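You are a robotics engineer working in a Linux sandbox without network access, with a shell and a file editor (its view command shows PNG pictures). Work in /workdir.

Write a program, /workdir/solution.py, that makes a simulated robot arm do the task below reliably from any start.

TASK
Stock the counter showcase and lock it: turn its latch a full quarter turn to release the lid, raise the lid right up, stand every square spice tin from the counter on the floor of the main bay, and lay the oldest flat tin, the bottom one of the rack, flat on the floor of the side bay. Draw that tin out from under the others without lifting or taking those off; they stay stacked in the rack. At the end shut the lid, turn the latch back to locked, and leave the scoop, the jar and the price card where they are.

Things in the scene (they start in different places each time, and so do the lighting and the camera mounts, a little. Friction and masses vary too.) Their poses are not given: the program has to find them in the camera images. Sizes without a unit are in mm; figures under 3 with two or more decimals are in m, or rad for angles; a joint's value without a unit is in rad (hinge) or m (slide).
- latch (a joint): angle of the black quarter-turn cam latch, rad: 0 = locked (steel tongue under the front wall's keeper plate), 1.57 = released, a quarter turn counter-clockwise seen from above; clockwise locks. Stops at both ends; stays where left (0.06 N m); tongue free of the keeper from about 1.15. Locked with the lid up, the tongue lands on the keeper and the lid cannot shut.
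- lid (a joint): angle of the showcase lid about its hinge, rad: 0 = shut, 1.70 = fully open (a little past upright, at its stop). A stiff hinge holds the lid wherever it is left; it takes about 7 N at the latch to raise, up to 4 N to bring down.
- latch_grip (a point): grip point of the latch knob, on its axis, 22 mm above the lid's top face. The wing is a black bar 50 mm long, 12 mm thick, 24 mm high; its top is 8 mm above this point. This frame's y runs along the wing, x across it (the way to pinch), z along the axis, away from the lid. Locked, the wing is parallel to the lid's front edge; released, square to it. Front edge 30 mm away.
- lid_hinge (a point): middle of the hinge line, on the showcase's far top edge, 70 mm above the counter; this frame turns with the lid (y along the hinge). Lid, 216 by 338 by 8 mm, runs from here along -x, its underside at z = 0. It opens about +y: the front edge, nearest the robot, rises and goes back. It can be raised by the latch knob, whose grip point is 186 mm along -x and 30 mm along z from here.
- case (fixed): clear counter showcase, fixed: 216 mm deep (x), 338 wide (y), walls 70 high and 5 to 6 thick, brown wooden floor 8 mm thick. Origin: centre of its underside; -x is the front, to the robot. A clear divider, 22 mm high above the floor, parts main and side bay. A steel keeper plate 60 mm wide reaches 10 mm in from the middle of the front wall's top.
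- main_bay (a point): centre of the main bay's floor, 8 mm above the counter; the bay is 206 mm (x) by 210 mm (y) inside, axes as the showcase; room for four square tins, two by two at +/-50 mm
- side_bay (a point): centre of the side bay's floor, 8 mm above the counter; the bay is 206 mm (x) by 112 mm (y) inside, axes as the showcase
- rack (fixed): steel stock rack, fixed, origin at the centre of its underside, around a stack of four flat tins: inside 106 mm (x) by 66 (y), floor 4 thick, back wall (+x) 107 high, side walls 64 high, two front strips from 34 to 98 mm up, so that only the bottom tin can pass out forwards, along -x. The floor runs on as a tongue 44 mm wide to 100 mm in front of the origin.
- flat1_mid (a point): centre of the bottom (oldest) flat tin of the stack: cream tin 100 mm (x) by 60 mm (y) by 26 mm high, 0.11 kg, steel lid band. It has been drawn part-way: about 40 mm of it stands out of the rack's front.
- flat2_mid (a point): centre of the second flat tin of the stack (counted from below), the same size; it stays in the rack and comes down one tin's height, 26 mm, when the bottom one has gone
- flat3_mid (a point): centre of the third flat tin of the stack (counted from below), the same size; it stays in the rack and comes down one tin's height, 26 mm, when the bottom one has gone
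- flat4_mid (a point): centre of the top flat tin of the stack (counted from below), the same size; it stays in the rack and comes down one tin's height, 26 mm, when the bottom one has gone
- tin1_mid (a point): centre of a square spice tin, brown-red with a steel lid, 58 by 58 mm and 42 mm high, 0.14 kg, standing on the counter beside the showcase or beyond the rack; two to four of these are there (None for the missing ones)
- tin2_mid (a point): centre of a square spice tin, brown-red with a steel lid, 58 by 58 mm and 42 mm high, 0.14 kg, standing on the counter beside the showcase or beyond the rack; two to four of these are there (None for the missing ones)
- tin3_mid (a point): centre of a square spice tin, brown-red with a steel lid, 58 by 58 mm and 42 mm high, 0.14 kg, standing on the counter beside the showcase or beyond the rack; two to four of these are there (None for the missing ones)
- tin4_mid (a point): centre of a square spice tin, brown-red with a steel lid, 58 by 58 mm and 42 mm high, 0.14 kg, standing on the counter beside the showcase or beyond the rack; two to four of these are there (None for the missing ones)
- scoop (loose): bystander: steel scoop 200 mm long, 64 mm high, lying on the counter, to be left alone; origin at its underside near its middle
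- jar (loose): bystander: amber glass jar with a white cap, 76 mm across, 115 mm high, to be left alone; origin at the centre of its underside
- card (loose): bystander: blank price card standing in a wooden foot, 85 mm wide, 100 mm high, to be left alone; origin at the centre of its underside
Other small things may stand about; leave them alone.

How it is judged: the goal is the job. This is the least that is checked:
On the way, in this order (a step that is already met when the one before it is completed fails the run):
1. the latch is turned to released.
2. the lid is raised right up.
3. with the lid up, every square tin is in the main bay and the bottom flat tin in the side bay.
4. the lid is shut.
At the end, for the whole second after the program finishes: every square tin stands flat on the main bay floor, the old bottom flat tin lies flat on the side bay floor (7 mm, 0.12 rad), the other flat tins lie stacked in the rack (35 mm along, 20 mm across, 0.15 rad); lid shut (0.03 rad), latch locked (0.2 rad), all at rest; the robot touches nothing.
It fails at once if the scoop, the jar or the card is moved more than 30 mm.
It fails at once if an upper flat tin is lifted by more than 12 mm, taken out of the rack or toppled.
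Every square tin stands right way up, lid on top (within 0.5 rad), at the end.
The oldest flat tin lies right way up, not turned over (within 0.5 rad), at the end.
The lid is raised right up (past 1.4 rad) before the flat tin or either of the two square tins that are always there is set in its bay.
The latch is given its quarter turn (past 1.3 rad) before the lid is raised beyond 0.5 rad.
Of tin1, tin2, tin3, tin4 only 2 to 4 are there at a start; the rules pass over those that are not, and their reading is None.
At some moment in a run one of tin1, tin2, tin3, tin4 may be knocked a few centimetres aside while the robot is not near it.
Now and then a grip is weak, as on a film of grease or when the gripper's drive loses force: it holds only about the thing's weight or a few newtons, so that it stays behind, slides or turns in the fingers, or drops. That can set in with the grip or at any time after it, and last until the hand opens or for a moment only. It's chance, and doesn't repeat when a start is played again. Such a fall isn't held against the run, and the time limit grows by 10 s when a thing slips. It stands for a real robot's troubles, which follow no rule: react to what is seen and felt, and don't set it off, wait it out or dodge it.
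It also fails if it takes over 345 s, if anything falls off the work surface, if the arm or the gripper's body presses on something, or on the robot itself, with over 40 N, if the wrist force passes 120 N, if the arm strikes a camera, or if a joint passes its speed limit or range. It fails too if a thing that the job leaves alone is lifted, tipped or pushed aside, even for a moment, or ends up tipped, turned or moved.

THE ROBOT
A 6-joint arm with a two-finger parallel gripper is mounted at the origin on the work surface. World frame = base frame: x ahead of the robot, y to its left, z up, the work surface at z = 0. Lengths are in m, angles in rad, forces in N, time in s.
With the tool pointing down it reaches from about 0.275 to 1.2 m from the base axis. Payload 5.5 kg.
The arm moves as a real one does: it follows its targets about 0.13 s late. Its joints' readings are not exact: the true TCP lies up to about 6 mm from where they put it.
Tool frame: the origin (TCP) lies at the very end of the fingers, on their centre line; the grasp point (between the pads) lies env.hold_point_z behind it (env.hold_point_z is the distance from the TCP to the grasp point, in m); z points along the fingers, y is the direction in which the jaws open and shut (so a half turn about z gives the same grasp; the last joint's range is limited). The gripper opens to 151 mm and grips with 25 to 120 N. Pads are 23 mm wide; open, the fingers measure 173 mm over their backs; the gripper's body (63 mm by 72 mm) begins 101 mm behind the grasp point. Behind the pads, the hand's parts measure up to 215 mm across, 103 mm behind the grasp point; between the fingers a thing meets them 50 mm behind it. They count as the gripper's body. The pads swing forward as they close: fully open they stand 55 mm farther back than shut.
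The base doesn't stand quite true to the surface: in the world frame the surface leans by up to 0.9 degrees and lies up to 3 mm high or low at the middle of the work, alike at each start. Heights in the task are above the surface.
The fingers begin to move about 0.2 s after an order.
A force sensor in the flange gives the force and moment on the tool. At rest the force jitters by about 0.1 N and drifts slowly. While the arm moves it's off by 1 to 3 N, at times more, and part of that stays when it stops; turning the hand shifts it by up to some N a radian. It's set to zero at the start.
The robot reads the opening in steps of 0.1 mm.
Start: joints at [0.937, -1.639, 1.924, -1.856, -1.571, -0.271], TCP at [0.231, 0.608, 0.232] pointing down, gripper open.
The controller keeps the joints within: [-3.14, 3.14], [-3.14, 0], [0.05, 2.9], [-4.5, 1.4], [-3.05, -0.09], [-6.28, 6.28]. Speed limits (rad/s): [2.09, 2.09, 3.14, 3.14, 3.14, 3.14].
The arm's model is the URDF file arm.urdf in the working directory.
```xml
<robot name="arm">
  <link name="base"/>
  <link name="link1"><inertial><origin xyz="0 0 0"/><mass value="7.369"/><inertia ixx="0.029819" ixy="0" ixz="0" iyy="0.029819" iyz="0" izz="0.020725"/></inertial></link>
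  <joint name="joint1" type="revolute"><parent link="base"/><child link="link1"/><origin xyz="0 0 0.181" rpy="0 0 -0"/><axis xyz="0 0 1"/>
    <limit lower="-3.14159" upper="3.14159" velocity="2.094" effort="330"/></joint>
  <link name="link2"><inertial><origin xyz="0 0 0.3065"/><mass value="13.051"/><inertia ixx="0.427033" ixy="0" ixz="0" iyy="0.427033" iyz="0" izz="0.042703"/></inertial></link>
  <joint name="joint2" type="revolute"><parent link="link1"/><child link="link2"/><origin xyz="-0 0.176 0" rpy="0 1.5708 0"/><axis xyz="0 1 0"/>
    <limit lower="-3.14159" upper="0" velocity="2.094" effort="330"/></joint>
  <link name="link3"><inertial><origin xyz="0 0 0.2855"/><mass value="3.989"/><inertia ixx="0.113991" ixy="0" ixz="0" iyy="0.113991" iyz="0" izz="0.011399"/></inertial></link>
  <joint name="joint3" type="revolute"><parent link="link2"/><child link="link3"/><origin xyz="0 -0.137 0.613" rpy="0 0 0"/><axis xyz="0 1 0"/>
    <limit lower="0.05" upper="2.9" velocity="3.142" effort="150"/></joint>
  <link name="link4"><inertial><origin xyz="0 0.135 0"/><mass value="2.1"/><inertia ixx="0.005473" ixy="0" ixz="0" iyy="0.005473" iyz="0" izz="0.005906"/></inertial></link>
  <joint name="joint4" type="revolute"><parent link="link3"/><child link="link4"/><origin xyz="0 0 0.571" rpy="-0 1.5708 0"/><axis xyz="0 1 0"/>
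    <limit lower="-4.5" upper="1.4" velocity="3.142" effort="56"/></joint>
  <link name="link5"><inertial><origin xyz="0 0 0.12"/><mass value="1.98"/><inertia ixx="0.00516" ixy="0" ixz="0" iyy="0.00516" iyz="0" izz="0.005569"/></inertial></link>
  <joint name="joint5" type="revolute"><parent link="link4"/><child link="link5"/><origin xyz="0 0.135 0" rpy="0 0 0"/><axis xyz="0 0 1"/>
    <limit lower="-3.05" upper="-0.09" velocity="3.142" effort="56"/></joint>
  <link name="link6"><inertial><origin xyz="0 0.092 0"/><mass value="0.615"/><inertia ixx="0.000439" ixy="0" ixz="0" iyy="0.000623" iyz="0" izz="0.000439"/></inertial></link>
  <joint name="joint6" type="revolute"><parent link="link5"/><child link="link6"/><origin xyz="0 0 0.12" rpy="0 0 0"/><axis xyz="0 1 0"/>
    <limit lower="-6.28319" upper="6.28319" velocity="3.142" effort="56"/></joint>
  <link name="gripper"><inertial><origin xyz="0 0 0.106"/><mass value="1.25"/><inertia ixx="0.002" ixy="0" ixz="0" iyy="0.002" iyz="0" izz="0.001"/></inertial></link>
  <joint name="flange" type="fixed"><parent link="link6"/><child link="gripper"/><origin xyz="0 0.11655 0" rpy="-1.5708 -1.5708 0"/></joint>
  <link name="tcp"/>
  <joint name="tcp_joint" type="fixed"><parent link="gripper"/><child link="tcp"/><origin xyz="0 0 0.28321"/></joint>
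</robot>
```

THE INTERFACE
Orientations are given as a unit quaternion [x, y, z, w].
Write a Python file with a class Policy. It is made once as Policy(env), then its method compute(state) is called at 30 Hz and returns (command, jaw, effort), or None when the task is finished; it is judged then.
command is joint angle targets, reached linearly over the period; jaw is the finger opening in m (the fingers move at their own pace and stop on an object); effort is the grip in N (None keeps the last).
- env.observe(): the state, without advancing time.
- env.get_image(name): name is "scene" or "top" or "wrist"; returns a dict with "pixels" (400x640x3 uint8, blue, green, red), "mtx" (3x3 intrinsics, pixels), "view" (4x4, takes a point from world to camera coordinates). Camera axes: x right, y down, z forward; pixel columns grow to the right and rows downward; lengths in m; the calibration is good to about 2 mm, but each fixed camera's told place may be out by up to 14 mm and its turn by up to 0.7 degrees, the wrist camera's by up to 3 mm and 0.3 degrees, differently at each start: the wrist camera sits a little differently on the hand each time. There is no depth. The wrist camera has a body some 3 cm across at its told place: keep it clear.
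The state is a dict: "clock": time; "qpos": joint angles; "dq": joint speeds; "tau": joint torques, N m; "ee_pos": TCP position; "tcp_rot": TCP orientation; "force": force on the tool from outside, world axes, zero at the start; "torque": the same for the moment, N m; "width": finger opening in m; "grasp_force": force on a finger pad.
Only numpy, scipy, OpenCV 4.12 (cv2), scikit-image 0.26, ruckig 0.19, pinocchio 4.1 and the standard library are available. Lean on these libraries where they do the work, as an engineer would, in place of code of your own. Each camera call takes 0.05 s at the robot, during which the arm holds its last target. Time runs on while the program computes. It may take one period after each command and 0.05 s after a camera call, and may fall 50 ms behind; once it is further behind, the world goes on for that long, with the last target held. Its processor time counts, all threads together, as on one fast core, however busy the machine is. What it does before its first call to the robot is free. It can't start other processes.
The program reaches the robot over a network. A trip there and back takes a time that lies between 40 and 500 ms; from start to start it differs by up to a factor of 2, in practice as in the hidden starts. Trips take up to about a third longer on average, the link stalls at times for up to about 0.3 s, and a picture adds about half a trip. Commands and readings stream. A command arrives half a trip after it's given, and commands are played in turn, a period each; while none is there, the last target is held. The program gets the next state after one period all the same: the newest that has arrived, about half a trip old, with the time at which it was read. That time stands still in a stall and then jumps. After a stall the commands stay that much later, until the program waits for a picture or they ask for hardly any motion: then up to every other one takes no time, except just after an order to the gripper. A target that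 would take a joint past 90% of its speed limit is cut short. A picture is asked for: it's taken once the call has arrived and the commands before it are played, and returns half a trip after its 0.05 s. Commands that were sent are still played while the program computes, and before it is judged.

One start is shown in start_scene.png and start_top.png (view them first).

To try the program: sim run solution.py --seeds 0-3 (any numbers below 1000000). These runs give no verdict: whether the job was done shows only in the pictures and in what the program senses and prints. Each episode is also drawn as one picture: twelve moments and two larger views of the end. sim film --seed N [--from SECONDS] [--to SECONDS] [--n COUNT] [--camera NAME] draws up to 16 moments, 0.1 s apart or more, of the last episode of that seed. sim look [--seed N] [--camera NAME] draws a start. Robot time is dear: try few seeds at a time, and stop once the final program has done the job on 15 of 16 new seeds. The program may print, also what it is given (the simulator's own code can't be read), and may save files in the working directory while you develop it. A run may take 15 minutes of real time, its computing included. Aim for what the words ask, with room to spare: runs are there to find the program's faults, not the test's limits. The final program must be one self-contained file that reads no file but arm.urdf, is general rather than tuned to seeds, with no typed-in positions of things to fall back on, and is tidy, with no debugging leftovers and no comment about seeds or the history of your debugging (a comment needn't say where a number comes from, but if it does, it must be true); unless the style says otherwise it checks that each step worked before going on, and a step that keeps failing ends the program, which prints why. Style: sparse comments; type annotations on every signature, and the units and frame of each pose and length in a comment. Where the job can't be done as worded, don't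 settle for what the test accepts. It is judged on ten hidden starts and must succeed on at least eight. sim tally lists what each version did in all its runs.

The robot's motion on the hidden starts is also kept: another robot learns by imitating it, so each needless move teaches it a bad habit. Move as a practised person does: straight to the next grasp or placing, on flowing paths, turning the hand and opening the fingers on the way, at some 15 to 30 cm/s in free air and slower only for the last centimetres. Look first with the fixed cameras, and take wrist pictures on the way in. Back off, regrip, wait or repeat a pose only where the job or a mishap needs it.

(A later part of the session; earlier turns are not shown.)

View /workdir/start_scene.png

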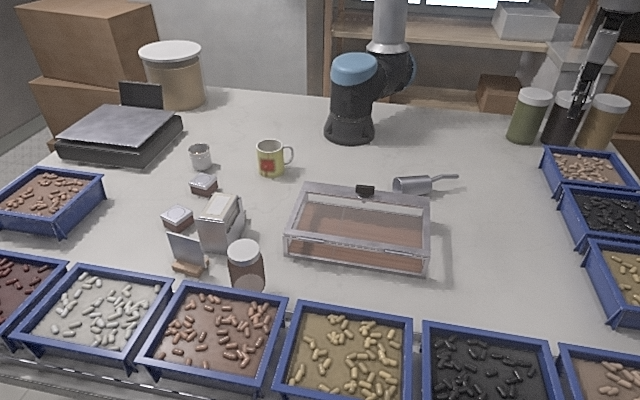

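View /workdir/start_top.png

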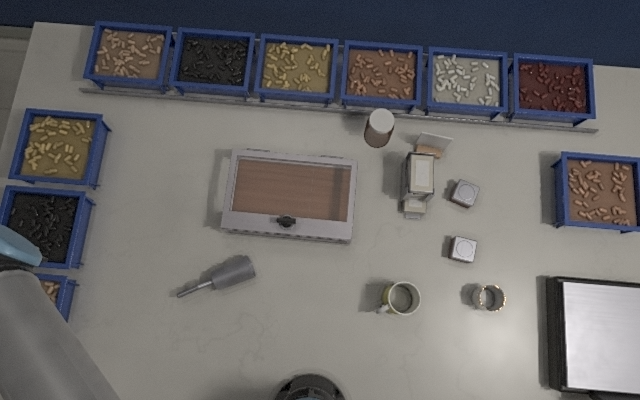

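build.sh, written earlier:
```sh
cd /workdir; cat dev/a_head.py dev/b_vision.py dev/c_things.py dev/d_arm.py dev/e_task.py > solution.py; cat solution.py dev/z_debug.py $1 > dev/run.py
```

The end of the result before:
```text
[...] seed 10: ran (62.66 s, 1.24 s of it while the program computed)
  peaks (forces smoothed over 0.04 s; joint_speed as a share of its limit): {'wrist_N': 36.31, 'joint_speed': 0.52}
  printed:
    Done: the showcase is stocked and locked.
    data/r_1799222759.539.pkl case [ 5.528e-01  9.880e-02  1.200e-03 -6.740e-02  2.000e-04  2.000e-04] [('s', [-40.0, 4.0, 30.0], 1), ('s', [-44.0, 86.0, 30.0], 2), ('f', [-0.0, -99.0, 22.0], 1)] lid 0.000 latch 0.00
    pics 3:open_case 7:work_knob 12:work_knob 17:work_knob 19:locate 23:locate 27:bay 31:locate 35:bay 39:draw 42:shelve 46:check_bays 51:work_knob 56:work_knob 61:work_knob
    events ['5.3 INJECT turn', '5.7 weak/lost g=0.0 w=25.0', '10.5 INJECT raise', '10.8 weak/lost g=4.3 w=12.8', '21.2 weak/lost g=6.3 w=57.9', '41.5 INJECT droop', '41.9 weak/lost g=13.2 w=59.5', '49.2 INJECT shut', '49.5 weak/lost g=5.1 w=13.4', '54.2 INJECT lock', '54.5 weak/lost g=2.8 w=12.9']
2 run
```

```bash
cd /workdir; wc -l dev/*.py solution.py; cat solution.py | sed -n 1,520p
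```

```bash
cd /workdir; cat dev/build.sh dev/z_debug.py dev/h_drop.py dev/h_knob.py dev/lib.py; sim tally | tail -30
```

```text
    72 dev/a_head.py
   138 dev/b_vision.py
   344 dev/c_things.py
   160 dev/d_arm.py
   538 dev/e_task.py
     6 dev/ed.py
    13 dev/g.py
    13 dev/h_drop.py
    16 dev/h_knob.py
    50 dev/lib.py
    16 dev/p0.py
    55 dev/p1.py
    42 dev/p2.py
  1306 dev/run.py
     7 dev/show.py
    49 dev/t1.py
    24 dev/t2.py
     9 dev/t3.py
    16 dev/t4.py
    22 dev/t5.py
    13 dev/t6.py
    15 dev/t7.py
     9 dev/u.py
    38 dev/z_debug.py
  1252 solution.py
  4223 total
"""Stock the counter showcase and lock it.

Lengths are in m, angles in rad, forces in N, times in s. A pose is a 4x4 matrix that takes points
from a thing's own frame to the world (base) frame, unless its comment names another frame.
"""
from __future__ import annotations

from dataclasses import dataclass
from itertools import product
from typing import Any, Callable, Generator, Sequence

import cv2
import numpy as np
import pinocchio as pin
from scipy.ndimage import maximum_filter, uniform_filter1d
from scipy.spatial.transform import Rotation

cv2.setNumThreads(1)

Array = np.ndarray
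Box = tuple[Array, Sequence[float]]  # pose of the centre, size in m
MM = 1e-3
DT = 1 / 30


# ---------------------------------------------------------------- geometry

def pose(xyz: Sequence[float] = (0, 0, 0), yaw: float = 0, pitch: float = 0, roll: float = 0) -> Array:
    """Shift xyz (m) and turns (rad) about z, then y, then x, in the parent frame."""
    out = np.eye(4)
    out[:3, :3] = pin.rpy.rpyToMatrix(float(roll), float(pitch), float(yaw))
    out[:3, 3] = xyz
    return out


def nudge(p: Array) -> Array:
    """Pose from [x, y, z (m), yaw, pitch, roll (rad)] in the parent frame."""
    return pose(p[:3], *p[3:6])


def apply(frame: Array, points: Any) -> Array:
    return np.asarray(points, float) @ frame[:3, :3].T + frame[:3, 3]


def heading(frame: Array) -> float:
    return float(np.arctan2(frame[1, 0], frame[0, 0]))


def wrap(angle: float, period: float = 2 * np.pi) -> float:
    return (angle + period / 2) % period - period / 2


def corners(size: Sequence[float]) -> Array:
    """The eight corners (m) of a box about its centre."""
    return np.array(list(product((-.5, .5), repeat=3))) * size


def clearance(points: Array, boxes: Sequence[Box]) -> float:
    """Least distance (m) from points (m, world) to boxes; negative inside one."""
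    out = np.array([np.abs((points - frame[:3, 3]) @ frame[:3, :3]) - np.divide(size, 2) for frame, size in boxes])
    return float((np.linalg.norm(np.maximum(out, 0), axis=2) + np.minimum(out.max(2), 0)).min())


def lifted(frame: Array, height: float) -> Array:
    """A pose raised by a height (m) along the world's z."""
    return pose((0, 0, height)) @ frame


def pad_setback(width: float) -> float:
    """How far (m) the finger ends stand behind the TCP at an opening (m): they swing on 80 mm links."""
    return .08 - float(np.sqrt(.08 ** 2 - (width / 2 + .0005) ** 2))


# ---------------------------------------------------------------- edge models and their fitting

# An edge is a row [start xyz, end xyz, cue]: ends in m in the model's frame, and the change in
# (brightness, redness, yellowness) met on crossing it to its left. A zero cue stands for any change.
ANY, DARKER, ONTO_WOOD = (0, 0, 0), (-1, 0, 0), (0, 1, 0)
ONTO_RED, ONTO_CREAM, ONTO_LABEL = (-.4, 1, -.3), (.7, -.4, .7), (.5, 0, -2)


def line(a: Sequence[float], b: Sequence[float], pieces: int, cue: Sequence[float] = ANY) -> Array:
    """Edges along a to b (m, model frame), leaving out the very ends."""
    cuts = np.asarray(a) + np.linspace(.07, .93, pieces + 1)[:, None] * np.subtract(b, a)
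    return np.hstack([cuts[:-1], cuts[1:], np.tile(cue, (pieces, 1))])


def rectangle(x0: float, x1: float, y: float, z: float, step: float, cue: Sequence[float] = ANY) -> Array:
    """Edges of x0..x1 by -y..y at height z (m, model frame); the cue holds on going inwards."""
    p = np.array([(x0, -y, z), (x1, -y, z), (x1, y, z), (x0, y, z), (x0, -y, z)])
    return np.vstack([line(a, b, max(2, round(np.linalg.norm(b - a) / step)), cue) for a, b in zip(p, p[1:])])


def moved(frame: Array, edges: Array) -> Array:
    return np.hstack([apply(frame, edges[:, :3]), apply(frame, edges[:, 3:6]), edges[:, 6:]])


class View:
    """A picture as shadow-tolerant colour channels, with its camera."""

    def __init__(self, image: dict[str, Array], world_to_camera: Array) -> None:
        light = cv2.GaussianBlur(image["pixels"].astype(np.float32), (0, 0), .7) + 8
        self.colour = cv2.transform(cv2.log(light), np.array([[0, 0, 0], [0, -1, 1], [-1, 1, 0]], np.float32))
        self.colour[..., 0] = .45 * light[..., 1] / np.median(light[::8, ::8, 1])
        tints = self.colour[::8, ::8, 1:].reshape(-1, 2)
        self.colour[..., 1:] -= np.median(tints[np.abs(tints).max(1) < .2], axis=0)
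        self.matrix = image["mtx"] @ world_to_camera[:3]
        self.eye = np.linalg.inv(world_to_camera)[:3, 3]  # m, world
        self.clear = np.ones(light.shape[:2], np.float32)

    def project(self, points: Array) -> Array:
        p = points @ self.matrix[:, :3].T + self.matrix[:, 3]
        return p[..., :2] / np.maximum(p[..., 2:], 1e-3)

    def hide(self, points: Array) -> None:
        """Ignore what lies behind the convex body with these corners (m, world)."""
        cv2.fillConvexPoly(self.clear, cv2.convexHull(self.project(points).round().astype(np.int32)), 0)

    def read(self, pixels: Array) -> tuple[Array, Array]:
        """Colours at pixel positions, and whether each is in sight."""
        grid = pixels.reshape(len(pixels), -1, 2).astype(np.float32)
        colour = cv2.remap(self.colour, grid, None, cv2.INTER_LINEAR, borderMode=cv2.BORDER_REPLICATE)
        clear = cv2.remap(self.clear, grid, None, cv2.INTER_NEAREST)
        return colour.reshape(*pixels.shape[:-1], 3), clear.reshape(pixels.shape[:-1]) > 0

    def tint(self, points: Array) -> Array:
        """Median colour at those points (m, world) that are in sight; NaN if too few are."""
        colour, clear = self.read(self.project(points))
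        return np.median(colour[clear], axis=0) if clear.sum() > 2 else np.full(3, np.nan)

    def plan(self, frame: Array, half: Sequence[float], step: float) -> tuple[Array, Array]:
        """Colours and sight on the xy plane of a frame, out to +/-half (m); rows follow x, columns y."""
        nx, ny = (round(h / step) for h in half)
        warp = self.matrix @ frame @ np.array([[0, step, -nx * step], [step, 0, -ny * step], [0, 0, 0], [0, 0, 1]])
        size, flags = (2 * ny + 1, 2 * nx + 1), cv2.INTER_LINEAR | cv2.WARP_INVERSE_MAP
        return (cv2.warpPerspective(self.colour, warp, size, flags=flags, borderMode=cv2.BORDER_REPLICATE),
                cv2.warpPerspective(self.clear, warp, size, flags=flags) > .99)

    def profiles(self, edges: Array, offsets: Array) -> tuple[Array, Array, Array]:
        """Per world edge: its cue's strength at offsets (px) across it, its normal, whether it is in sight."""
        a, b = self.project(edges[:, :3]), self.project(edges[:, 3:6])
        normal = (b - a)[:, ::-1] * (1, -1) / (np.linalg.norm(b - a, axis=1, keepdims=True) + 1e-9)
        along = a[:, None] + np.linspace(.1, .9, 5)[:, None] * (b - a)[:, None]
        spots = along[:, None] + (offsets[:, None] * normal[:, None])[:, :, None]
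        (left, clear), (right, _) = self.read(spots + normal[:, None, None]), self.read(spots - normal[:, None, None])
        change, cue = (left - right).mean(2), edges[:, None, 6:]
        strength = np.where(cue.any(2), (change * cue).sum(2), np.linalg.norm(change, axis=2))
        return np.maximum(strength, 0), normal, clear[:, len(offsets) // 2].all(1)

    def support(self, edges: Array) -> float:
        """How well the picture bears out world edges, from 0 to 1."""
        strength, _, clear = self.profiles(edges, np.array([-.7, 0, .7]))
        strength = strength.max(1)[clear]
        return float((strength / (strength + .02)).sum() / max(clear.sum(), .4 * len(edges)))


def fit(view: View, shape: Callable[[Array], Array], spread: Sequence[float], reaches: Sequence[float]) -> Array:
    """Parameters, a priori 0 +/- spread, that lay shape's world edges on the picture's within reaches (px)."""
    spread = np.asarray(spread, float)
    p = np.zeros(len(spread))

    def middles(edges: Array) -> Array:
        return view.project((edges[:, :3] + edges[:, 3:6]) / 2)

    for reach in reaches:
        edges, offsets = shape(p * spread), np.arange(-reach, reach + .1, .5)
        strength, normal, clear = view.profiles(edges, offsets)
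        peak = (strength * np.exp(-.5 * (offsets / reach) ** 2))[:, 1:-1].argmax(1) + 1
        before, at, after = (strength[np.arange(len(peak)), peak + k] for k in (-1, 0, 1))
        miss = offsets[peak] + np.clip(.25 * (after - before) / np.maximum(2 * at - before - after, 1e-6), -.5, .5)
        trust = clear * at ** 2 / (at ** 2 + .015 ** 2)
        slope = np.stack([((middles(shape((p + .01 * e) * spread)) - middles(edges)) * normal).sum(1) / .01
                          for e in np.eye(len(p))], 1)
        step = np.zeros(len(p))
        for scale in (reach, reach / 2, reach / 4, reach / 4):
            weight = trust / (1 + ((miss - slope @ step) / scale) ** 2) / (reach / 3) ** 2
            step = np.linalg.solve(slope.T * weight @ slope + np.eye(len(p)), slope.T * weight @ miss - p)
        p = p + step
    return p * spread


def find_rectangles(view: View, plane: Array, half: Sequence[float], size: Sequence[float], yaws: Array,
                    step: float, count: int) -> list[Array]:
    """Poses of the best outlines of a size (m) on a frame's xy plane, within +/-half (m) of its origin."""
    nx, ny = (round(s / 2 / step) for s in size)
    found = []
    for yaw in yaws:
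        frame = plane @ pose(yaw=yaw)
        extent = np.abs(pose(yaw=yaw)[:2, :2]) @ half + np.divide(size, 2) + 2 * step
        colour, clear = view.plan(frame, extent, step)
        sides = []
        for axis, n, box in ((0, nx, (2 * ny - 1, 1)), (1, ny, (1, 2 * nx - 1))):
            change = cv2.Sobel(colour, -1, axis, 1 - axis, ksize=1)
            change[~clear] = 0
            change = cv2.blur(change, box)
            strength = np.sqrt(cv2.transform(change * change, np.ones((1, 3), np.float32)))
            strength = strength / (strength + .04) + .3 * cv2.blur((~clear).astype(np.float32), box)
            sides += [np.roll(strength, n, axis), np.roll(strength, -n, axis)]
        score = sum(sides) + np.minimum.reduce(sides)
        cells = np.argwhere((score == maximum_filter(score, 5)) & (score > 1.55))
        spots = apply(pose(yaw=yaw), np.c_[(cells - np.array(score.shape) // 2) * step, np.zeros(len(cells))])
        found += [(score[tuple(c)], s, yaw) for c, s in zip(cells, spots) if (np.abs(s[:2]) <= half).all()]
    best: list[Array] = []
    for _, spot, yaw in sorted(found, key=lambda f: -f[0]):
        if len(best) == count:
            break
        if not best or np.linalg.norm(np.array(best)[:, :3, 3] - spot, axis=1).min() > .006:
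            best.append(pose(spot, yaw))
    return [plane @ frame for frame in best]


# ---------------------------------------------------------------- the things, and finding them

# Case frame: origin at the centre of the showcase's underside, so its xy plane is the counter. All in m.
FLOOR, WALL = .008, .070
HINGE = (.108, 0, WALL)
MAIN_BAY, SIDE_BAY = np.array([0, .058]), np.array([0, -.107])
MAIN_HALF, SIDE_HALF = np.array([.103, .105]), np.array([.103, .056])
LID_UP, RELEASED = 1.70, np.pi / 2
KNOB = (-.186, 0, .030)  # m, lid frame
RACK_FLOOR, RACK_FRONT, TOP_TIN = .004, -.056, .095  # m, rack frame; the last is the top tin's centre

# The hand frame is the tool frame turned half about y: z up the hand, x away from the wrist camera.
HAND_TO_TOOL = pose(pitch=np.pi)


class Failure(Exception):
    """The job cannot go on."""


def lid_pose(case: Array, angle: float) -> Array:
    return case @ pose(HINGE, pitch=angle)


def hand_parts(width: float) -> list[Array]:
    """Convex parts of the hand at an opening (m), each as a closed outline on its near and its far side (m, hand frame)."""
    y, z = width / 2, pad_setback(width)
    outlines = ((.012, [(y, z), (y + .011, z), (y + .011, z + .037), (y, z + .037)]),
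                (.012, [(y, z + .037), (y + .011, z + .037), (y + .024, z + .055), (y, z + .07)]),
                (.014, [(y + .004, z + .043), (y + .017, z + .043), (.02, .13), (.004, .125)]),
                (.021, [(y + .019, z + .056), (y + .032, z + .061), (.036, .155), (.014, .14)]),
                (.031, [(0, .148), (.036, .148), (.036, .175), (0, .175)]))
    return [np.array([[(x, side * v, w) for v, w in outline + outline[:1]] for x in (-half, half)])
            for half, outline in outlines for side in (1, -1)]


def calibrate_wrist(image: dict[str, Array], hand: Array) -> Array:
    """Correction (camera frame) of the wrist camera's told pose, from the outline of the fully open fingers."""
    outline = (((11.5, 75.8, 57.3), (-11.5, 75.8, 57.3), 3), ((-11.5, 85.2, 87), (-11.5, 84.9, 57.3), 3),
               ((-11.5, 84.4, 57.3), (-11.5, 77.4, 57.3), 1), ((-13.6, 68, 101.9), (-13.6, 16, 118.9), 6),
               ((-13.6, 8.3, 124), (-13.6, 8.3, 130), 1))  # mm, hand frame
    edges = []
    for k, (a, b, pieces) in enumerate(outline):
        a, b = np.multiply((b, a) if k == 0 else (a, b), MM)
        edges += [line(a, b, pieces, DARKER), line(b * (1, -1, 1), a * (1, -1, 1), pieces, DARKER)]
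    seen, back = moved(image["view"] @ hand, np.vstack(edges)), np.linalg.inv(image["view"])
    return nudge(fit(View(image, image["view"]), lambda p: moved(back @ nudge(p), seen),
                     [.002] * 3 + [.002] * 3, (12, 6, 3, 2)))


LID_EDGES = np.vstack([rectangle(-.216, 0, .169, .008, .03), rectangle(-.170, -.016, .153, .008, .03, ONTO_WOOD)])
WING_EDGES = moved(pose(yaw=RELEASED), rectangle(-.025, .025, .006, .008, .012, DARKER))
FLOOR_EDGES = rectangle(-.103, .103, .163, FLOOR, .025, ONTO_WOOD)


def wing_edges(lid: Array, latch: float) -> Array:
    return moved(lid @ pose(KNOB, latch), WING_EDGES)


def seen_through(edges: Array, eye: Array, z: float, x0: float, x1: float, y: float) -> Array:
    """Which edges are seen from eye through the opening x0..x1 by -y..y at height z (all m, one frame)."""
    mid = (edges[:, :3] + edges[:, 3:6]) / 2
    cut = mid + (eye - mid) * ((z - mid[:, 2]) / (eye[2] - mid[:, 2]))[:, None]
    return (cut[:, 0] > x0) & (cut[:, 0] < x1) & (np.abs(cut[:, 1]) < y)


def centre_on_knob(view: View, case: Array, reach: float) -> Array:
    """The shut case's pose, shifted by up to reach (m) to put its knob on the darkest spot."""
    colour, clear = view.plan(lid_pose(case, 0) @ pose(KNOB) @ pose((0, 0, -.006)), (reach + .012,) * 2, MM)
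    light = cv2.GaussianBlur(np.where(clear, np.minimum(colour[..., 0], .3), .3).astype(np.float32), (0, 0), 10)
    cell = np.unravel_index(light.argmin(), light.shape)
    return case @ pose((*((cell - np.array(light.shape) // 2) * MM), 0))


def find_case(top: View) -> Array:
    """Rough pose of the shut showcase: the largest patch of wood in front of the robot."""
    plane, step = pose((.55, 0, .078)), .003
    colour, _ = top.plan(plane, (.25, .55), step)
    wood = cv2.morphologyEx((colour[..., 1] > .11).astype(np.uint8), cv2.MORPH_OPEN, np.ones((3, 3), np.uint8))
    patches, _ = cv2.findContours(wood, cv2.RETR_EXTERNAL, cv2.CHAIN_APPROX_SIMPLE)
    if not patches:
        raise Failure("the showcase is not to be seen")
    (col, row), _, angle = cv2.minAreaRect(max(patches, key=cv2.contourArea))
    middle = apply(plane, (*(((row, col) - np.array(wood.shape) // 2) * step), -.078))
    case = centre_on_knob(top, pose(middle, -wrap(np.radians(angle), np.pi / 2)) @ pose((-.012, 0, 0)), .03)
    p = fit(top, lambda p: moved(lid_pose(case @ pose((p[0], p[1], 0), p[2]), 0), LID_EDGES), (.01, .01, .03), (5, 3, 2))
    return case @ pose((p[0], p[1], 0), p[2])


def fit_shut_case(view: View, rough: Array) -> tuple[Array, float]:
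    """Pose of the shut showcase from a wrist picture, and the picture's support for it."""
    knob = pose(np.add(HINGE, KNOB))
    centred = centre_on_knob(view, rough, .04) @ knob
    case = max((centred @ pose((x, y, 0), yaw) @ np.linalg.inv(knob)
                for x, y, yaw in product((-.002, 0, .002), (-.003, 0, .003), np.arange(-.06, .07, .015))),
               key=lambda guess: view.support(moved(lid_pose(guess, 0), LID_EDGES)))
    for spread, reaches in (((.006, .006, .004, .02, .003, .003), (7, 4)), ((.003,) * 3 + (.008,) * 3, (3, 2, 1.5))):
        inside = seen_through(FLOOR_EDGES, apply(np.linalg.inv(case), view.eye), .078, -.056, .086, .147)
        edges = np.vstack([moved(pose(HINGE), LID_EDGES), FLOOR_EDGES[inside]])
        case = case @ nudge(fit(view, lambda p: moved(case @ nudge(p), edges), spread, reaches))
    return case, view.support(moved(case, edges))


def fit_open_case(view: View, case: Array) -> Array:
    """The open showcase's pose as seen from here; the arm's errors differ a little from place to place."""
    edges = FLOOR_EDGES[seen_through(FLOOR_EDGES, apply(np.linalg.inv(case), view.eye), WALL, -.092, .098, .158)]
    p = fit(view, lambda p: moved(case @ pose(p[:3], p[3]), edges), (.001, .001, .002, .002), (4, 2))
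    return case @ pose((p[0], p[1], 0), p[3])


def read_lid(view: View, case: Array) -> float:
    """The lid's angle."""
    def score(angle: float) -> float:
        lid = lid_pose(case, angle)
        return view.support(moved(lid, LID_EDGES)) + .3 * max(view.support(wing_edges(lid, a)) for a in (0, RELEASED))

    rough = max(np.arange(0, LID_UP + .02, .015), key=score)
    p = fit(view, lambda p: moved(lid_pose(case @ pose((p[1], p[2], 0)), rough + p[0]), LID_EDGES), (.02, .001, .001), (3, 2))
    return max(float(rough + p[0]), 0)


def read_latch(view: View, lid: Array) -> float:
    """The latch's angle, from the outline of its wing."""
    def darkness(angle: float) -> float:
        ends = [(x, y, .008) for x in (-.003, 0, .003) for y in (-.023, -.021, -.019, .019, .021, .023)]
        colour, clear = view.read(view.project(apply(lid @ pose(KNOB, angle), ends)))
        return view.support(wing_edges(lid, angle)) - 2 * float(np.where(clear, colour[:, 0], .25).mean())

    return float(max(np.arange(0, RELEASED + .02, RELEASED / 48), key=darkness))


def facing(view: View, face: Array) -> float:
    """Cosine between the z axis of a face's pose and the way to the camera."""
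    way = view.eye - face[:3, 3]
    return float(face[:3, 2] @ way / np.linalg.norm(way))


def patch(x: float, y: float) -> Array:
    """Points spread over +/-x by +/-y (m) of a frame's xy plane."""
    return np.array([(a * x, b * y, 0) for a in np.linspace(-1, 1, 5) for b in np.linspace(-1, 1, 5)])


def ramp(value: float, zero: float, one: float) -> float:
    return float(np.clip((value - zero) / (one - zero), 0, 1))


class Kind:
    """A kind of tin. A tin's frame lies at its centre, with z towards its lid."""

    def __init__(self, name: str, size: Sequence[float], band: float, lid: Array, paint: Sequence[float],
                 likeness: Callable[[bool, float, float], float]) -> None:
        """Size and depth of the steel band in m; lid edges about the lid's centre; paint is the body's cue."""
        self.name, self.size, self.likeness = name, np.array(size), likeness
        x, y, z = self.size / 2
        faces = [(pose((0, 0, z)), x, y)]
        faces += [(pose(yaw=k * np.pi / 2) @ pose(((x, y)[k % 2] - .0005, 0, -band / 2), np.pi / 2, 0, np.pi / 2),
                   (y, x)[k % 2] - .001, z - band / 2) for k in range(4)]
        faces += [(pose((0, 0, -z), roll=np.pi), x - .001, y - .001)]
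        self.faces = [face for face, _, _ in faces]  # poses in the tin's frame, z outwards, the lid first
        self.outlines = [moved(face, rectangle(-a, a, b, 0, .015, paint) if k else lid)
                         for k, (face, a, b) in enumerate(faces)]
        grid = np.array(list(product(np.linspace(-.5, .5, 9), repeat=3)))
        self.skin = grid[np.abs(grid).max(1) > .49] * self.size  # m, tin frame
        self.patches = [apply(face, patch(.7 * a, .6 * b)) for face, a, b in faces]

    def edges(self, view: View, tin: Array) -> Array:
        """The edges (tin frame) that a tin at this pose shows to the camera."""
        return np.vstack([o for face, o in zip(self.faces, self.outlines) if facing(view, tin @ face) > .15])

    def score(self, view: View, tin: Array) -> float:
        """How much the picture looks like a tin at this pose, from 0 to 1."""
        likes, weights = [0.], [1e-6]
        for k, face in enumerate(self.faces):
            if facing(view, tin @ face) > .15:
                _, red, yellow = view.tint(apply(tin, self.patches[k]))
                if np.isfinite(red):
                    likes.append(self.likeness(k == 0, red, yellow))
                    weights.append(facing(view, tin @ face))
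        return float(np.average(likes, weights=weights)) * view.support(moved(tin, self.edges(view, tin)))

    def settle(self, view: View, tin: Array, reaches: Sequence[float], rise: float = .001, tilt: float = 1e-5) -> Array:
        """A tin's pose fitted to the picture; its level may be out by rise (m), its lean by tilt (rad)."""
        def shifted(p: Array) -> Array:
            return pose(tin[:3, 3] + p[:3], *p[3:]) @ pose(-tin[:3, 3]) @ tin

        edges = self.edges(view, tin)
        return shifted(fit(view, lambda p: moved(shifted(p), edges), (.005, .005, rise, .1, tilt, tilt), reaches))

    def underside(self, tin: Array) -> float:
        """How far (m) a tin at this pose reaches below its centre."""
        return float(np.abs(tin[2, :3]) @ self.size / 2)


SQUARE = Kind("square tin", (.058, .058, .042), .009, rectangle(-.029, .029, .029, 0, .012), ONTO_RED,
              lambda lid, red, yellow: ramp(red, .16, .08) if lid else ramp(red, 0, .08) * ramp(red - 2 * yellow, -.03, .03))
FLAT = Kind("flat tin", (.100, .060, .026), .006,
            np.vstack([rectangle(-.0485, .0485, .0285, 0, .015, ONTO_CREAM), rectangle(-.035, .035, .018, 0, .01, ONTO_LABEL)]),
            ONTO_CREAM, lambda lid, red, yellow: ramp(red, .16, .08) * (1 if lid else ramp(yellow, -.02, .02)))

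Sightings = list[tuple[float, Array]]  # scores and poses


def distance(a: Array, b: Array) -> float:
    """Level distance (m) between two poses."""
    return float(np.linalg.norm(a[:2, 3] - b[:2, 3]))


def apart(view: View, found: Sightings, gap: float) -> Sightings:
    """The best sightings that lie more than gap (m) from each other's line of sight."""
    kept: Sightings = []
    for score, thing in sorted(found, key=lambda f: -f[0]):
        ray = (thing[:3, 3] - view.eye) / np.linalg.norm(thing[:3, 3] - view.eye)
        if all(np.linalg.norm(np.cross(other[:3, 3] - view.eye, ray)) > gap for _, other in kept):
            kept.append((score, thing))
    return kept


def in_case(case: Array, thing: Array) -> bool:
    return bool((np.abs(apply(np.linalg.inv(case), thing[:3, 3])[:2]) < (.108, .169)).all())


def rested(kind: Kind, case: Array, tin: Array) -> Array:
    """A tin's pose moved up or down onto the counter or the showcase's floor."""
    height = apply(np.linalg.inv(case), tin[:3, 3])[2]
    return lifted(tin, FLOOR * in_case(case, tin) + kind.underside(tin) - height)


def credit(view: View, kind: Kind, case: Array, tin: Array) -> float:
    """A sighting's score. On the counter a square tin must show some red, since the mouth of a cup is like its lid."""
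    if kind is FLAT or in_case(case, tin):
        return kind.score(view, tin)
    red = [np.nan_to_num(view.tint(apply(tin, points))[1]) for face, points in zip(kind.faces[1:], kind.patches[1:])
           if facing(view, tin @ face) > .1]
    return kind.score(view, tin) * (.4 + .6 * ramp(max(red, default=0), .015, .04))


def outlined(view: View, kind: Kind, ground: Array, half: Sequence[float], rest: Array, count: int) -> list[Array]:
    """Likely poses of tins turned as rest on a frame's xy plane, within +/-half (m) of its origin."""
    x, y, z = np.abs(rest[:3, :3]) @ kind.size
    yaws = np.radians(np.arange(-45, 45, 10) if abs(x - y) < MM else np.arange(-90, 90, 9))
    tops = find_rectangles(view, ground @ pose((0, 0, z)), half, (x, y), yaws, .0025, count)
    return [top @ pose((0, 0, -z / 2)) @ rest for top in tops]


def find_upright(view: View, kind: Kind, case: Array, ground: Array, half: Sequence[float], count: int,
                 known: Sequence[Array]) -> Sightings:
    """Tins standing lid up within +/-half (m) of the origin of ground, or near one of the known poses."""
    guesses = [rested(kind, case, tin) for tin in outlined(view, kind, ground, half, np.eye(4), 4 * count)]
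    guesses = sorted(guesses, key=lambda tin: -kind.score(view, tin))[:count] + list(known)
    tins = [kind.settle(view, tin, (4, 2)) for tin in guesses]
    return apart(view, [(credit(view, kind, case, tin), tin) for tin in tins], .04)


def find_fallen(view: View, kind: Kind, case: Array, ground: Array, half: Sequence[float],
                props: Sequence[Box]) -> Sightings:
    """Tins within +/-half (m) of the origin of ground that lie any way up, or rest on one of the props."""
    found, loose = [], []
    for level, rest in product((0, .035), (np.eye(4), pose(roll=np.pi / 2))):
        for guess in outlined(view, kind, ground @ pose((0, 0, level)), half, rest, 14):
            for tin in (guess, guess @ pose(roll=np.pi)):
                loose.append((kind.score(view, tin), tin))
                if level == 0:
                    tin = kind.settle(view, rested(kind, case, tin), (5, 3, 2))
                    found.append((credit(view, kind, case, tin), tin))
    for _, guess in apart(view, loose + found, .012)[:6]:
        for lean in (pose(), pose(pitch=.45), pose(pitch=-.45), pose(roll=.45), pose(roll=-.45)):
            tin = kind.settle(view, kind.settle(view, guess @ lean, (9, 6, 4), .015, .2), (4, 3, 2), .01, .1)
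            raised = tin[2, 3] - rested(kind, case, tin)[2, 3]
            leans = -.009 < raised < .022 and np.abs(tin[2, :3]).max() < np.cos(.2)
            bearers = props if leans else [p for p in props if min(p[1]) > .02 and distance(p[0], tin) < .05]
            if (leans or raised > .014) and bearers and abs(clearance(apply(tin, kind.skin), bearers) + .002) < .01:
                found.append((credit(view, kind, case, tin) - .06, tin))
    return apart(view, found, .04)


def hide_fixtures(view: View, case: Array) -> None:
    """Leave out the blue bins and the showcase."""
    view.clear[cv2.dilate((view.colour[..., 2] < -.22).astype(np.uint8), np.ones((9, 9), np.uint8)) > 0] = 0
    view.hide(apply(case, corners((.23, .35, .08)) + (0, 0, .04)))


def find_rack(view: View, ground: Array, half: Sequence[float], step: float, count: int) -> Array:
    """Pose of the full rack, from its top tin, within +/-half (m) of a frame's origin on the counter."""
    tops = find_rectangles(view, ground @ pose((0, 0, TOP_TIN)) @ FLAT.faces[0], half, FLAT.size[:2],
                           np.radians(np.arange(-21, 22, 7)), step, count)
    tins = [FLAT.settle(view, top @ np.linalg.inv(FLAT.faces[0]), (3, 2)) for top in tops]
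    found = apart(view, [(view.support(moved(tin, FLAT.outlines[0])), tin) for tin in tins], .04)
    if not found or found[0][0] < .3:
        raise Failure("the rack is not to be seen")
    return found[0][1] @ pose((0, 0, -TOP_TIN))


def survey_squares(top: View, scene: View, case: Array, rack: Array) -> list[Array]:
    """Rough poses of the square tins: squares in the top picture that have red sides in both pictures.

    They stand to the sides, neither before nor behind the showcase, and not behind the rack.
    """
    top.hide(apply(rack, corners((.17, .075, .03)) + (-.02, 0, .015)))
    drift = centre_on_knob(scene, case, .05)[:3, 3] - case[:3, 3]  # m, world: the two cameras' disagreement

    def side_redness(view: View, tin: Array, shifts: Sequence[Any]) -> float:
        side = max(range(1, 5), key=lambda k: facing(view, tin @ SQUARE.faces[k]))
        return max(np.nan_to_num(view.tint(apply(tin, SQUARE.patches[side]) + shift)[1]) for shift in shifts)

    found = []
    for lid in find_rectangles(top, pose(case[:3, 3] + (0, 0, SQUARE.size[2])), (.165, .6), SQUARE.size[:2],
                               np.radians(np.arange(-45, 45, 7.5)), .003, 60):
        tin = SQUARE.settle(top, lid @ np.linalg.inv(SQUARE.faces[0]), (2, 1.5))
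        x, y, _ = apply(np.linalg.inv(rack), tin[:3, 3])
        if (x > .05 and abs(y) < .14) or abs(apply(np.linalg.inv(case), tin[:3, 3])[1]) < .195:
```

```text
cd /workdir; cat dev/a_head.py dev/b_vision.py dev/c_things.py dev/d_arm.py dev/e_task.py > solution.py; cat solution.py dev/z_debug.py $1 > dev/run.py

import pickle as _pk, time as _tm
class _Env:
    def __init__(s, env): s.env=env; s.pics=[]; s.pol=None
    def observe(s): return s.env.observe()
    def get_image(s, n):
        im=s.env.get_image(n); p=s.pol
        s.pics.append(dict(im,name=n,st=s.env.observe(),case=p.case.copy() if p else None,rack=p.rack.copy() if p else None,where=p.where() if p else '')); return im
_P=Policy
class Policy(_P):
    def __init__(s, env):
        s.e=_Env(env); s.log=[]; s.last=None; s.ev=[]; _P.__init__(s, s.e); s.e.pol=s
    def where(s):
        import sys
        f=sys._getframe(); out=[]
        while f: out.append(f.f_code.co_name); f=f.f_back
        return '/'.join(out[3:5])
    def stack(s):
        g=s.steps; out=[]
        while g is not None and g.gi_frame is not None: out.append(g.gi_frame.f_code.co_name); g=g.gi_yieldfrom
        return '/'.join(out[1:])
    def compute(s, st):
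        try: r=_P.compute(s, st)
        except Exception:
            import traceback; print(traceback.format_exc()); r=None
        if 'after' not in s.e.pics[-1]: s.e.pics[-1]['after']=[(t.kind.name[0],t.pose.copy()) for t in s.tins if t.seen and not t.astray]
        r=s.hook(r)
        k=s.stack(); g=st['grasp_force']
        if s.last is not None and any(w in k for w in ('haul/move','lower/move','work_knob/move')) and s.arm.jaw<st['width'] and g<15 and s.last>=15: s.ev.append('%.1f weak/lost g=%.1f w=%.1f'%(st['clock'],g,st['width']*1e3))
        s.last=g
        s.log.append((st, coordinates(s.arm.hand), s.arm.jaw, s.stack(), s.lid, s.latch))
        if r is None:
            name=f'data/r_{_tm.time():.3f}.pkl'; print(name, 'case', coordinates(s.case).round(4), [(t.kind.name[0],(s.local(t.pose)*1e3).round().tolist(),t.tries) for t in s.tins], 'lid %.3f latch %.2f'%(s.lid,s.latch))
            print('pics',' '.join('%.0f:%s'%(p['st']['clock'],p['where'].split('/')[0].replace('see_main_bay','bay')) for p in s.e.pics[3:]))
            print('events',s.ev)
            _pk.dump((s.e.pics,s.log,s.arm.correction,s.arm.mount),open(name,'wb'))
        return r
    def hook(s, r): return r

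DROPS=eval(open('dev/drops.txt').read())
def _hook(s,r):
    if r is None: return r
    k=s.stack(); y=s.local(s.arm.hand)[1]; t=s.arm.state['clock']
    d=s.__dict__.setdefault('dd',dict(i=0,until=-1,y=y))
    if d['i']<len(DROPS) and t>d['until']+3 and ('haul/move' in k or 'lower/move' in k):
        kind,yy=DROPS[d['i']]; flat=s.arm.state['width']>.0584
        if (kind=='f')==flat and (d['y']-yy)*(y-yy)<0:
            d['i']+=1; d['until']=t+.4; d['w']=s.arm.state['width']+.002; s.ev.append('%.1f INJECT %s %.2f'%(t,kind,yy))
    d['y']=y
    return (r[0],d['w'],r[2]) if t<d['until'] else r
Policy.hook=_hook

CFG=eval(open('dev/knob.txt').read())
def _hook(s,r):
    if r is None: return r
    k=s.stack(); c=coordinates(s.arm.hand); t=s.arm.state['clock']; w=s.arm.state['width']; g=s.arm.state['grasp_force']
    d=s.__dict__.setdefault('dd',dict(done=set(),until=-1))
    def fire(n,dw,dur):
        if n not in d['done'] and n in CFG: d['done'].add(n); d['until']=t+dur; d['w']=w+dw; s.ev.append('%.1f INJECT %s'%(t,n))
    if g>15:
        if 'open_case/work_knob/move' in k and -1<c[3]<-.5: fire('turn',.02,.5)
        if 'open_case/work_knob/move' in k and c[4]>.25: fire('raise',.004,.5)
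        if 'shut_case/work_knob/move' in k and .3<c[4]<.5: fire('shut',.004,.5)
        if 'shut_case/work_knob/move' in k and c[3]<-.5: fire('lock',.02,.5)
        if 'draw/shelve/haul' in k and c[2]>.02: fire('droop',CFG['droop'][0],CFG['droop'][1])
    return (r[0],d['w'],r[2]) if t<d['until'] else r
Policy.hook=_hook
exec(''.join(open(f'dev/{n}.py').read() for n in ('a_head','b_vision','c_things','d_arm','e_task')))
import sys,glob,time;sys.path.insert(0,'dev')
from u import *
def handof(st):
    T=np.eye(4);T[:3,:3]=Rotation.from_quat(st['tcp_rot']).as_matrix();T[:3,3]=st['ee_pos'];return T@HAND_TO_TOOL
def draw(im,view,edges,s=2,col=(0,255,0),out=None):
    o=cv2.resize(im['pixels'],None,fx=s,fy=s,interpolation=cv2.INTER_CUBIC) if out is None else out
    if out is None:
        for c in cv2.findContours((cv2.resize(view.clear,None,fx=s,fy=s)<.5).astype(np.uint8),cv2.RETR_LIST,1)[0]: cv2.polylines(o,[c],True,(255,100,0),1)
    for a,b in zip(view.project(edges[:,:3]),view.project(edges[:,3:6])):
        cv2.line(o,tuple((((a+.5)*s-.5)*8).clip(-1e5,1e5).astype(int)),tuple((((b+.5)*s-.5)*8).clip(-1e5,1e5).astype(int)),col,1,cv2.LINE_AA,3)
    return o
def sheet(L,n=2,f='m.png'):
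    L=list(L)
    while len(L)%n: L.append(L[0]*0)
    cv2.imwrite(f,np.vstack([np.hstack(L[i:i+n]) for i in range(0,len(L),n)]))
class Run:
    def __init__(s,k=-1):
        fs=sorted(glob.glob('data/r_*'));s.f=fs[k] if isinstance(k,int) else [f for f in fs if k in f][0]
        s.pics,s.log,s.fix,s.mount=pickle.load(open(s.f,'rb'))
    def view(s,i):
        im=s.pics[i]
        if im['name']!='wrist': return View(im,im['view'])
        v=View(im,s.fix@im['view']);v.hand=np.linalg.inv(im['view'])@s.mount
        for p in hand_parts(im['st']['width']): v.hide(apply(v.hand,p.reshape(-1,3)))
        return v
    def table(s,a=0,b=999,n=3):
        for st,c,j,w,l,la in s.log[::n]:
            if a<=st['clock']<=b: print('%6.2f'%st['clock'],(c[:3]*1e3).round(1),c[3:5].round(2),'F',st['force'].round(1),'w %.1f/%.0f g %.0f'%(st['width']*1e3,j*1e3,st['grasp_force']),w,'%.2f %.2f'%(l,la))
    def pictures(s,idx=None,n=3):
        O=[]
        for i in idx or range(len(s.pics)):
            o=s.pics[i]['pixels'].copy();cv2.putText(o,f"{i} {s.pics[i]['st']['clock']:.1f} {s.pics[i]['where']}",(4,14),0,.5,(0,255,255));O.append(o)
        sheet(O,n)
def ends(n,f='m.png'):
    O=[]
    for k in range(-n,0):
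        r=Run(k);ids=[i for i,p in enumerate(r.pics) if 'check_bays' in p['where']][-1:] or [-2]
        for i in ids+[-1]:
            o=r.pics[i]['pixels'][:280,80:560].copy();cv2.putText(o,r.f[-11:-4],(4,14),0,.5,(0,255,255));O.append(o)
    sheet(O,4,f)
def story(key,f='m.png',a=5,b=None,n=5):
    r=Run(key);O=[]
    for i in range(a,b or len(r.pics)-1):
        p=r.pics[i];v=r.view(i);o=p['pixels'].copy()
        nxt=r.pics[i+1].get('tins');aft=p.get('after',[])
        for k,t in aft:
            K=SQUARE if k=='s' else FLAT;draw(p,v,moved(t,K.edges(v,t)),1,out=o)
        o=o[:300,130:510].copy();cv2.putText(o,f"{i} {p['st']['clock']:.0f} {p['where']}",(4,14),0,.5,(0,255,255));O.append(o)
    sheet(O,n,f)
version 1, dev/p0.py: 1 runs, on seeds 0; peak wrist force 0 N, highest fall 0 mm, largest shift of a thing to be left alone 0 mm
version 2, dev/p1.py: 1 runs, on seeds 0; peak wrist force 2 N, highest fall 0 mm, largest shift of a thing to be left alone 0 mm
version 3, dev/p2.py: 12 runs, on seeds 1-12; peak wrist force 0 N, highest fall 0 mm, largest shift of a thing to be left alone 0 mm
version 4, dev/run.py: 1 runs, on seeds 0; peak wrist force 19 N, highest fall 0 mm, largest shift of a thing to be left alone 0 mm
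version 5, dev/run.py: 1 runs, on seeds 0; peak wrist force 66 N, highest fall 4 mm, largest shift of a thing to be left alone 0 mm
version 6, dev/run.py: 4 runs, on seeds 1-4; peak wrist force 75 N, highest fall 5 mm, largest shift of a thing to be left alone 17 mm
version 7, dev/run.py: 2 runs, on seeds 4-5; peak wrist force 59 N, highest fall 66 mm, largest shift of a thing to be left alone 0 mm
version 8, dev/run.py: 8 runs, on seeds 6-13; peak wrist force 57 N, highest fall 61 mm, largest shift of a thing to be left alone 0 mm
version 9, dev/p2.py: 30 runs, on seeds 100-129; peak wrist force 0 N, highest fall 0 mm, largest shift of a thing to be left alone 0 mm
version 10, dev/run.py: 2 runs, on seeds 3,10; peak wrist force 42 N, highest fall 5 mm, largest shift of a thing to be left alone 0 mm
The program as it stands hasn't run.
```

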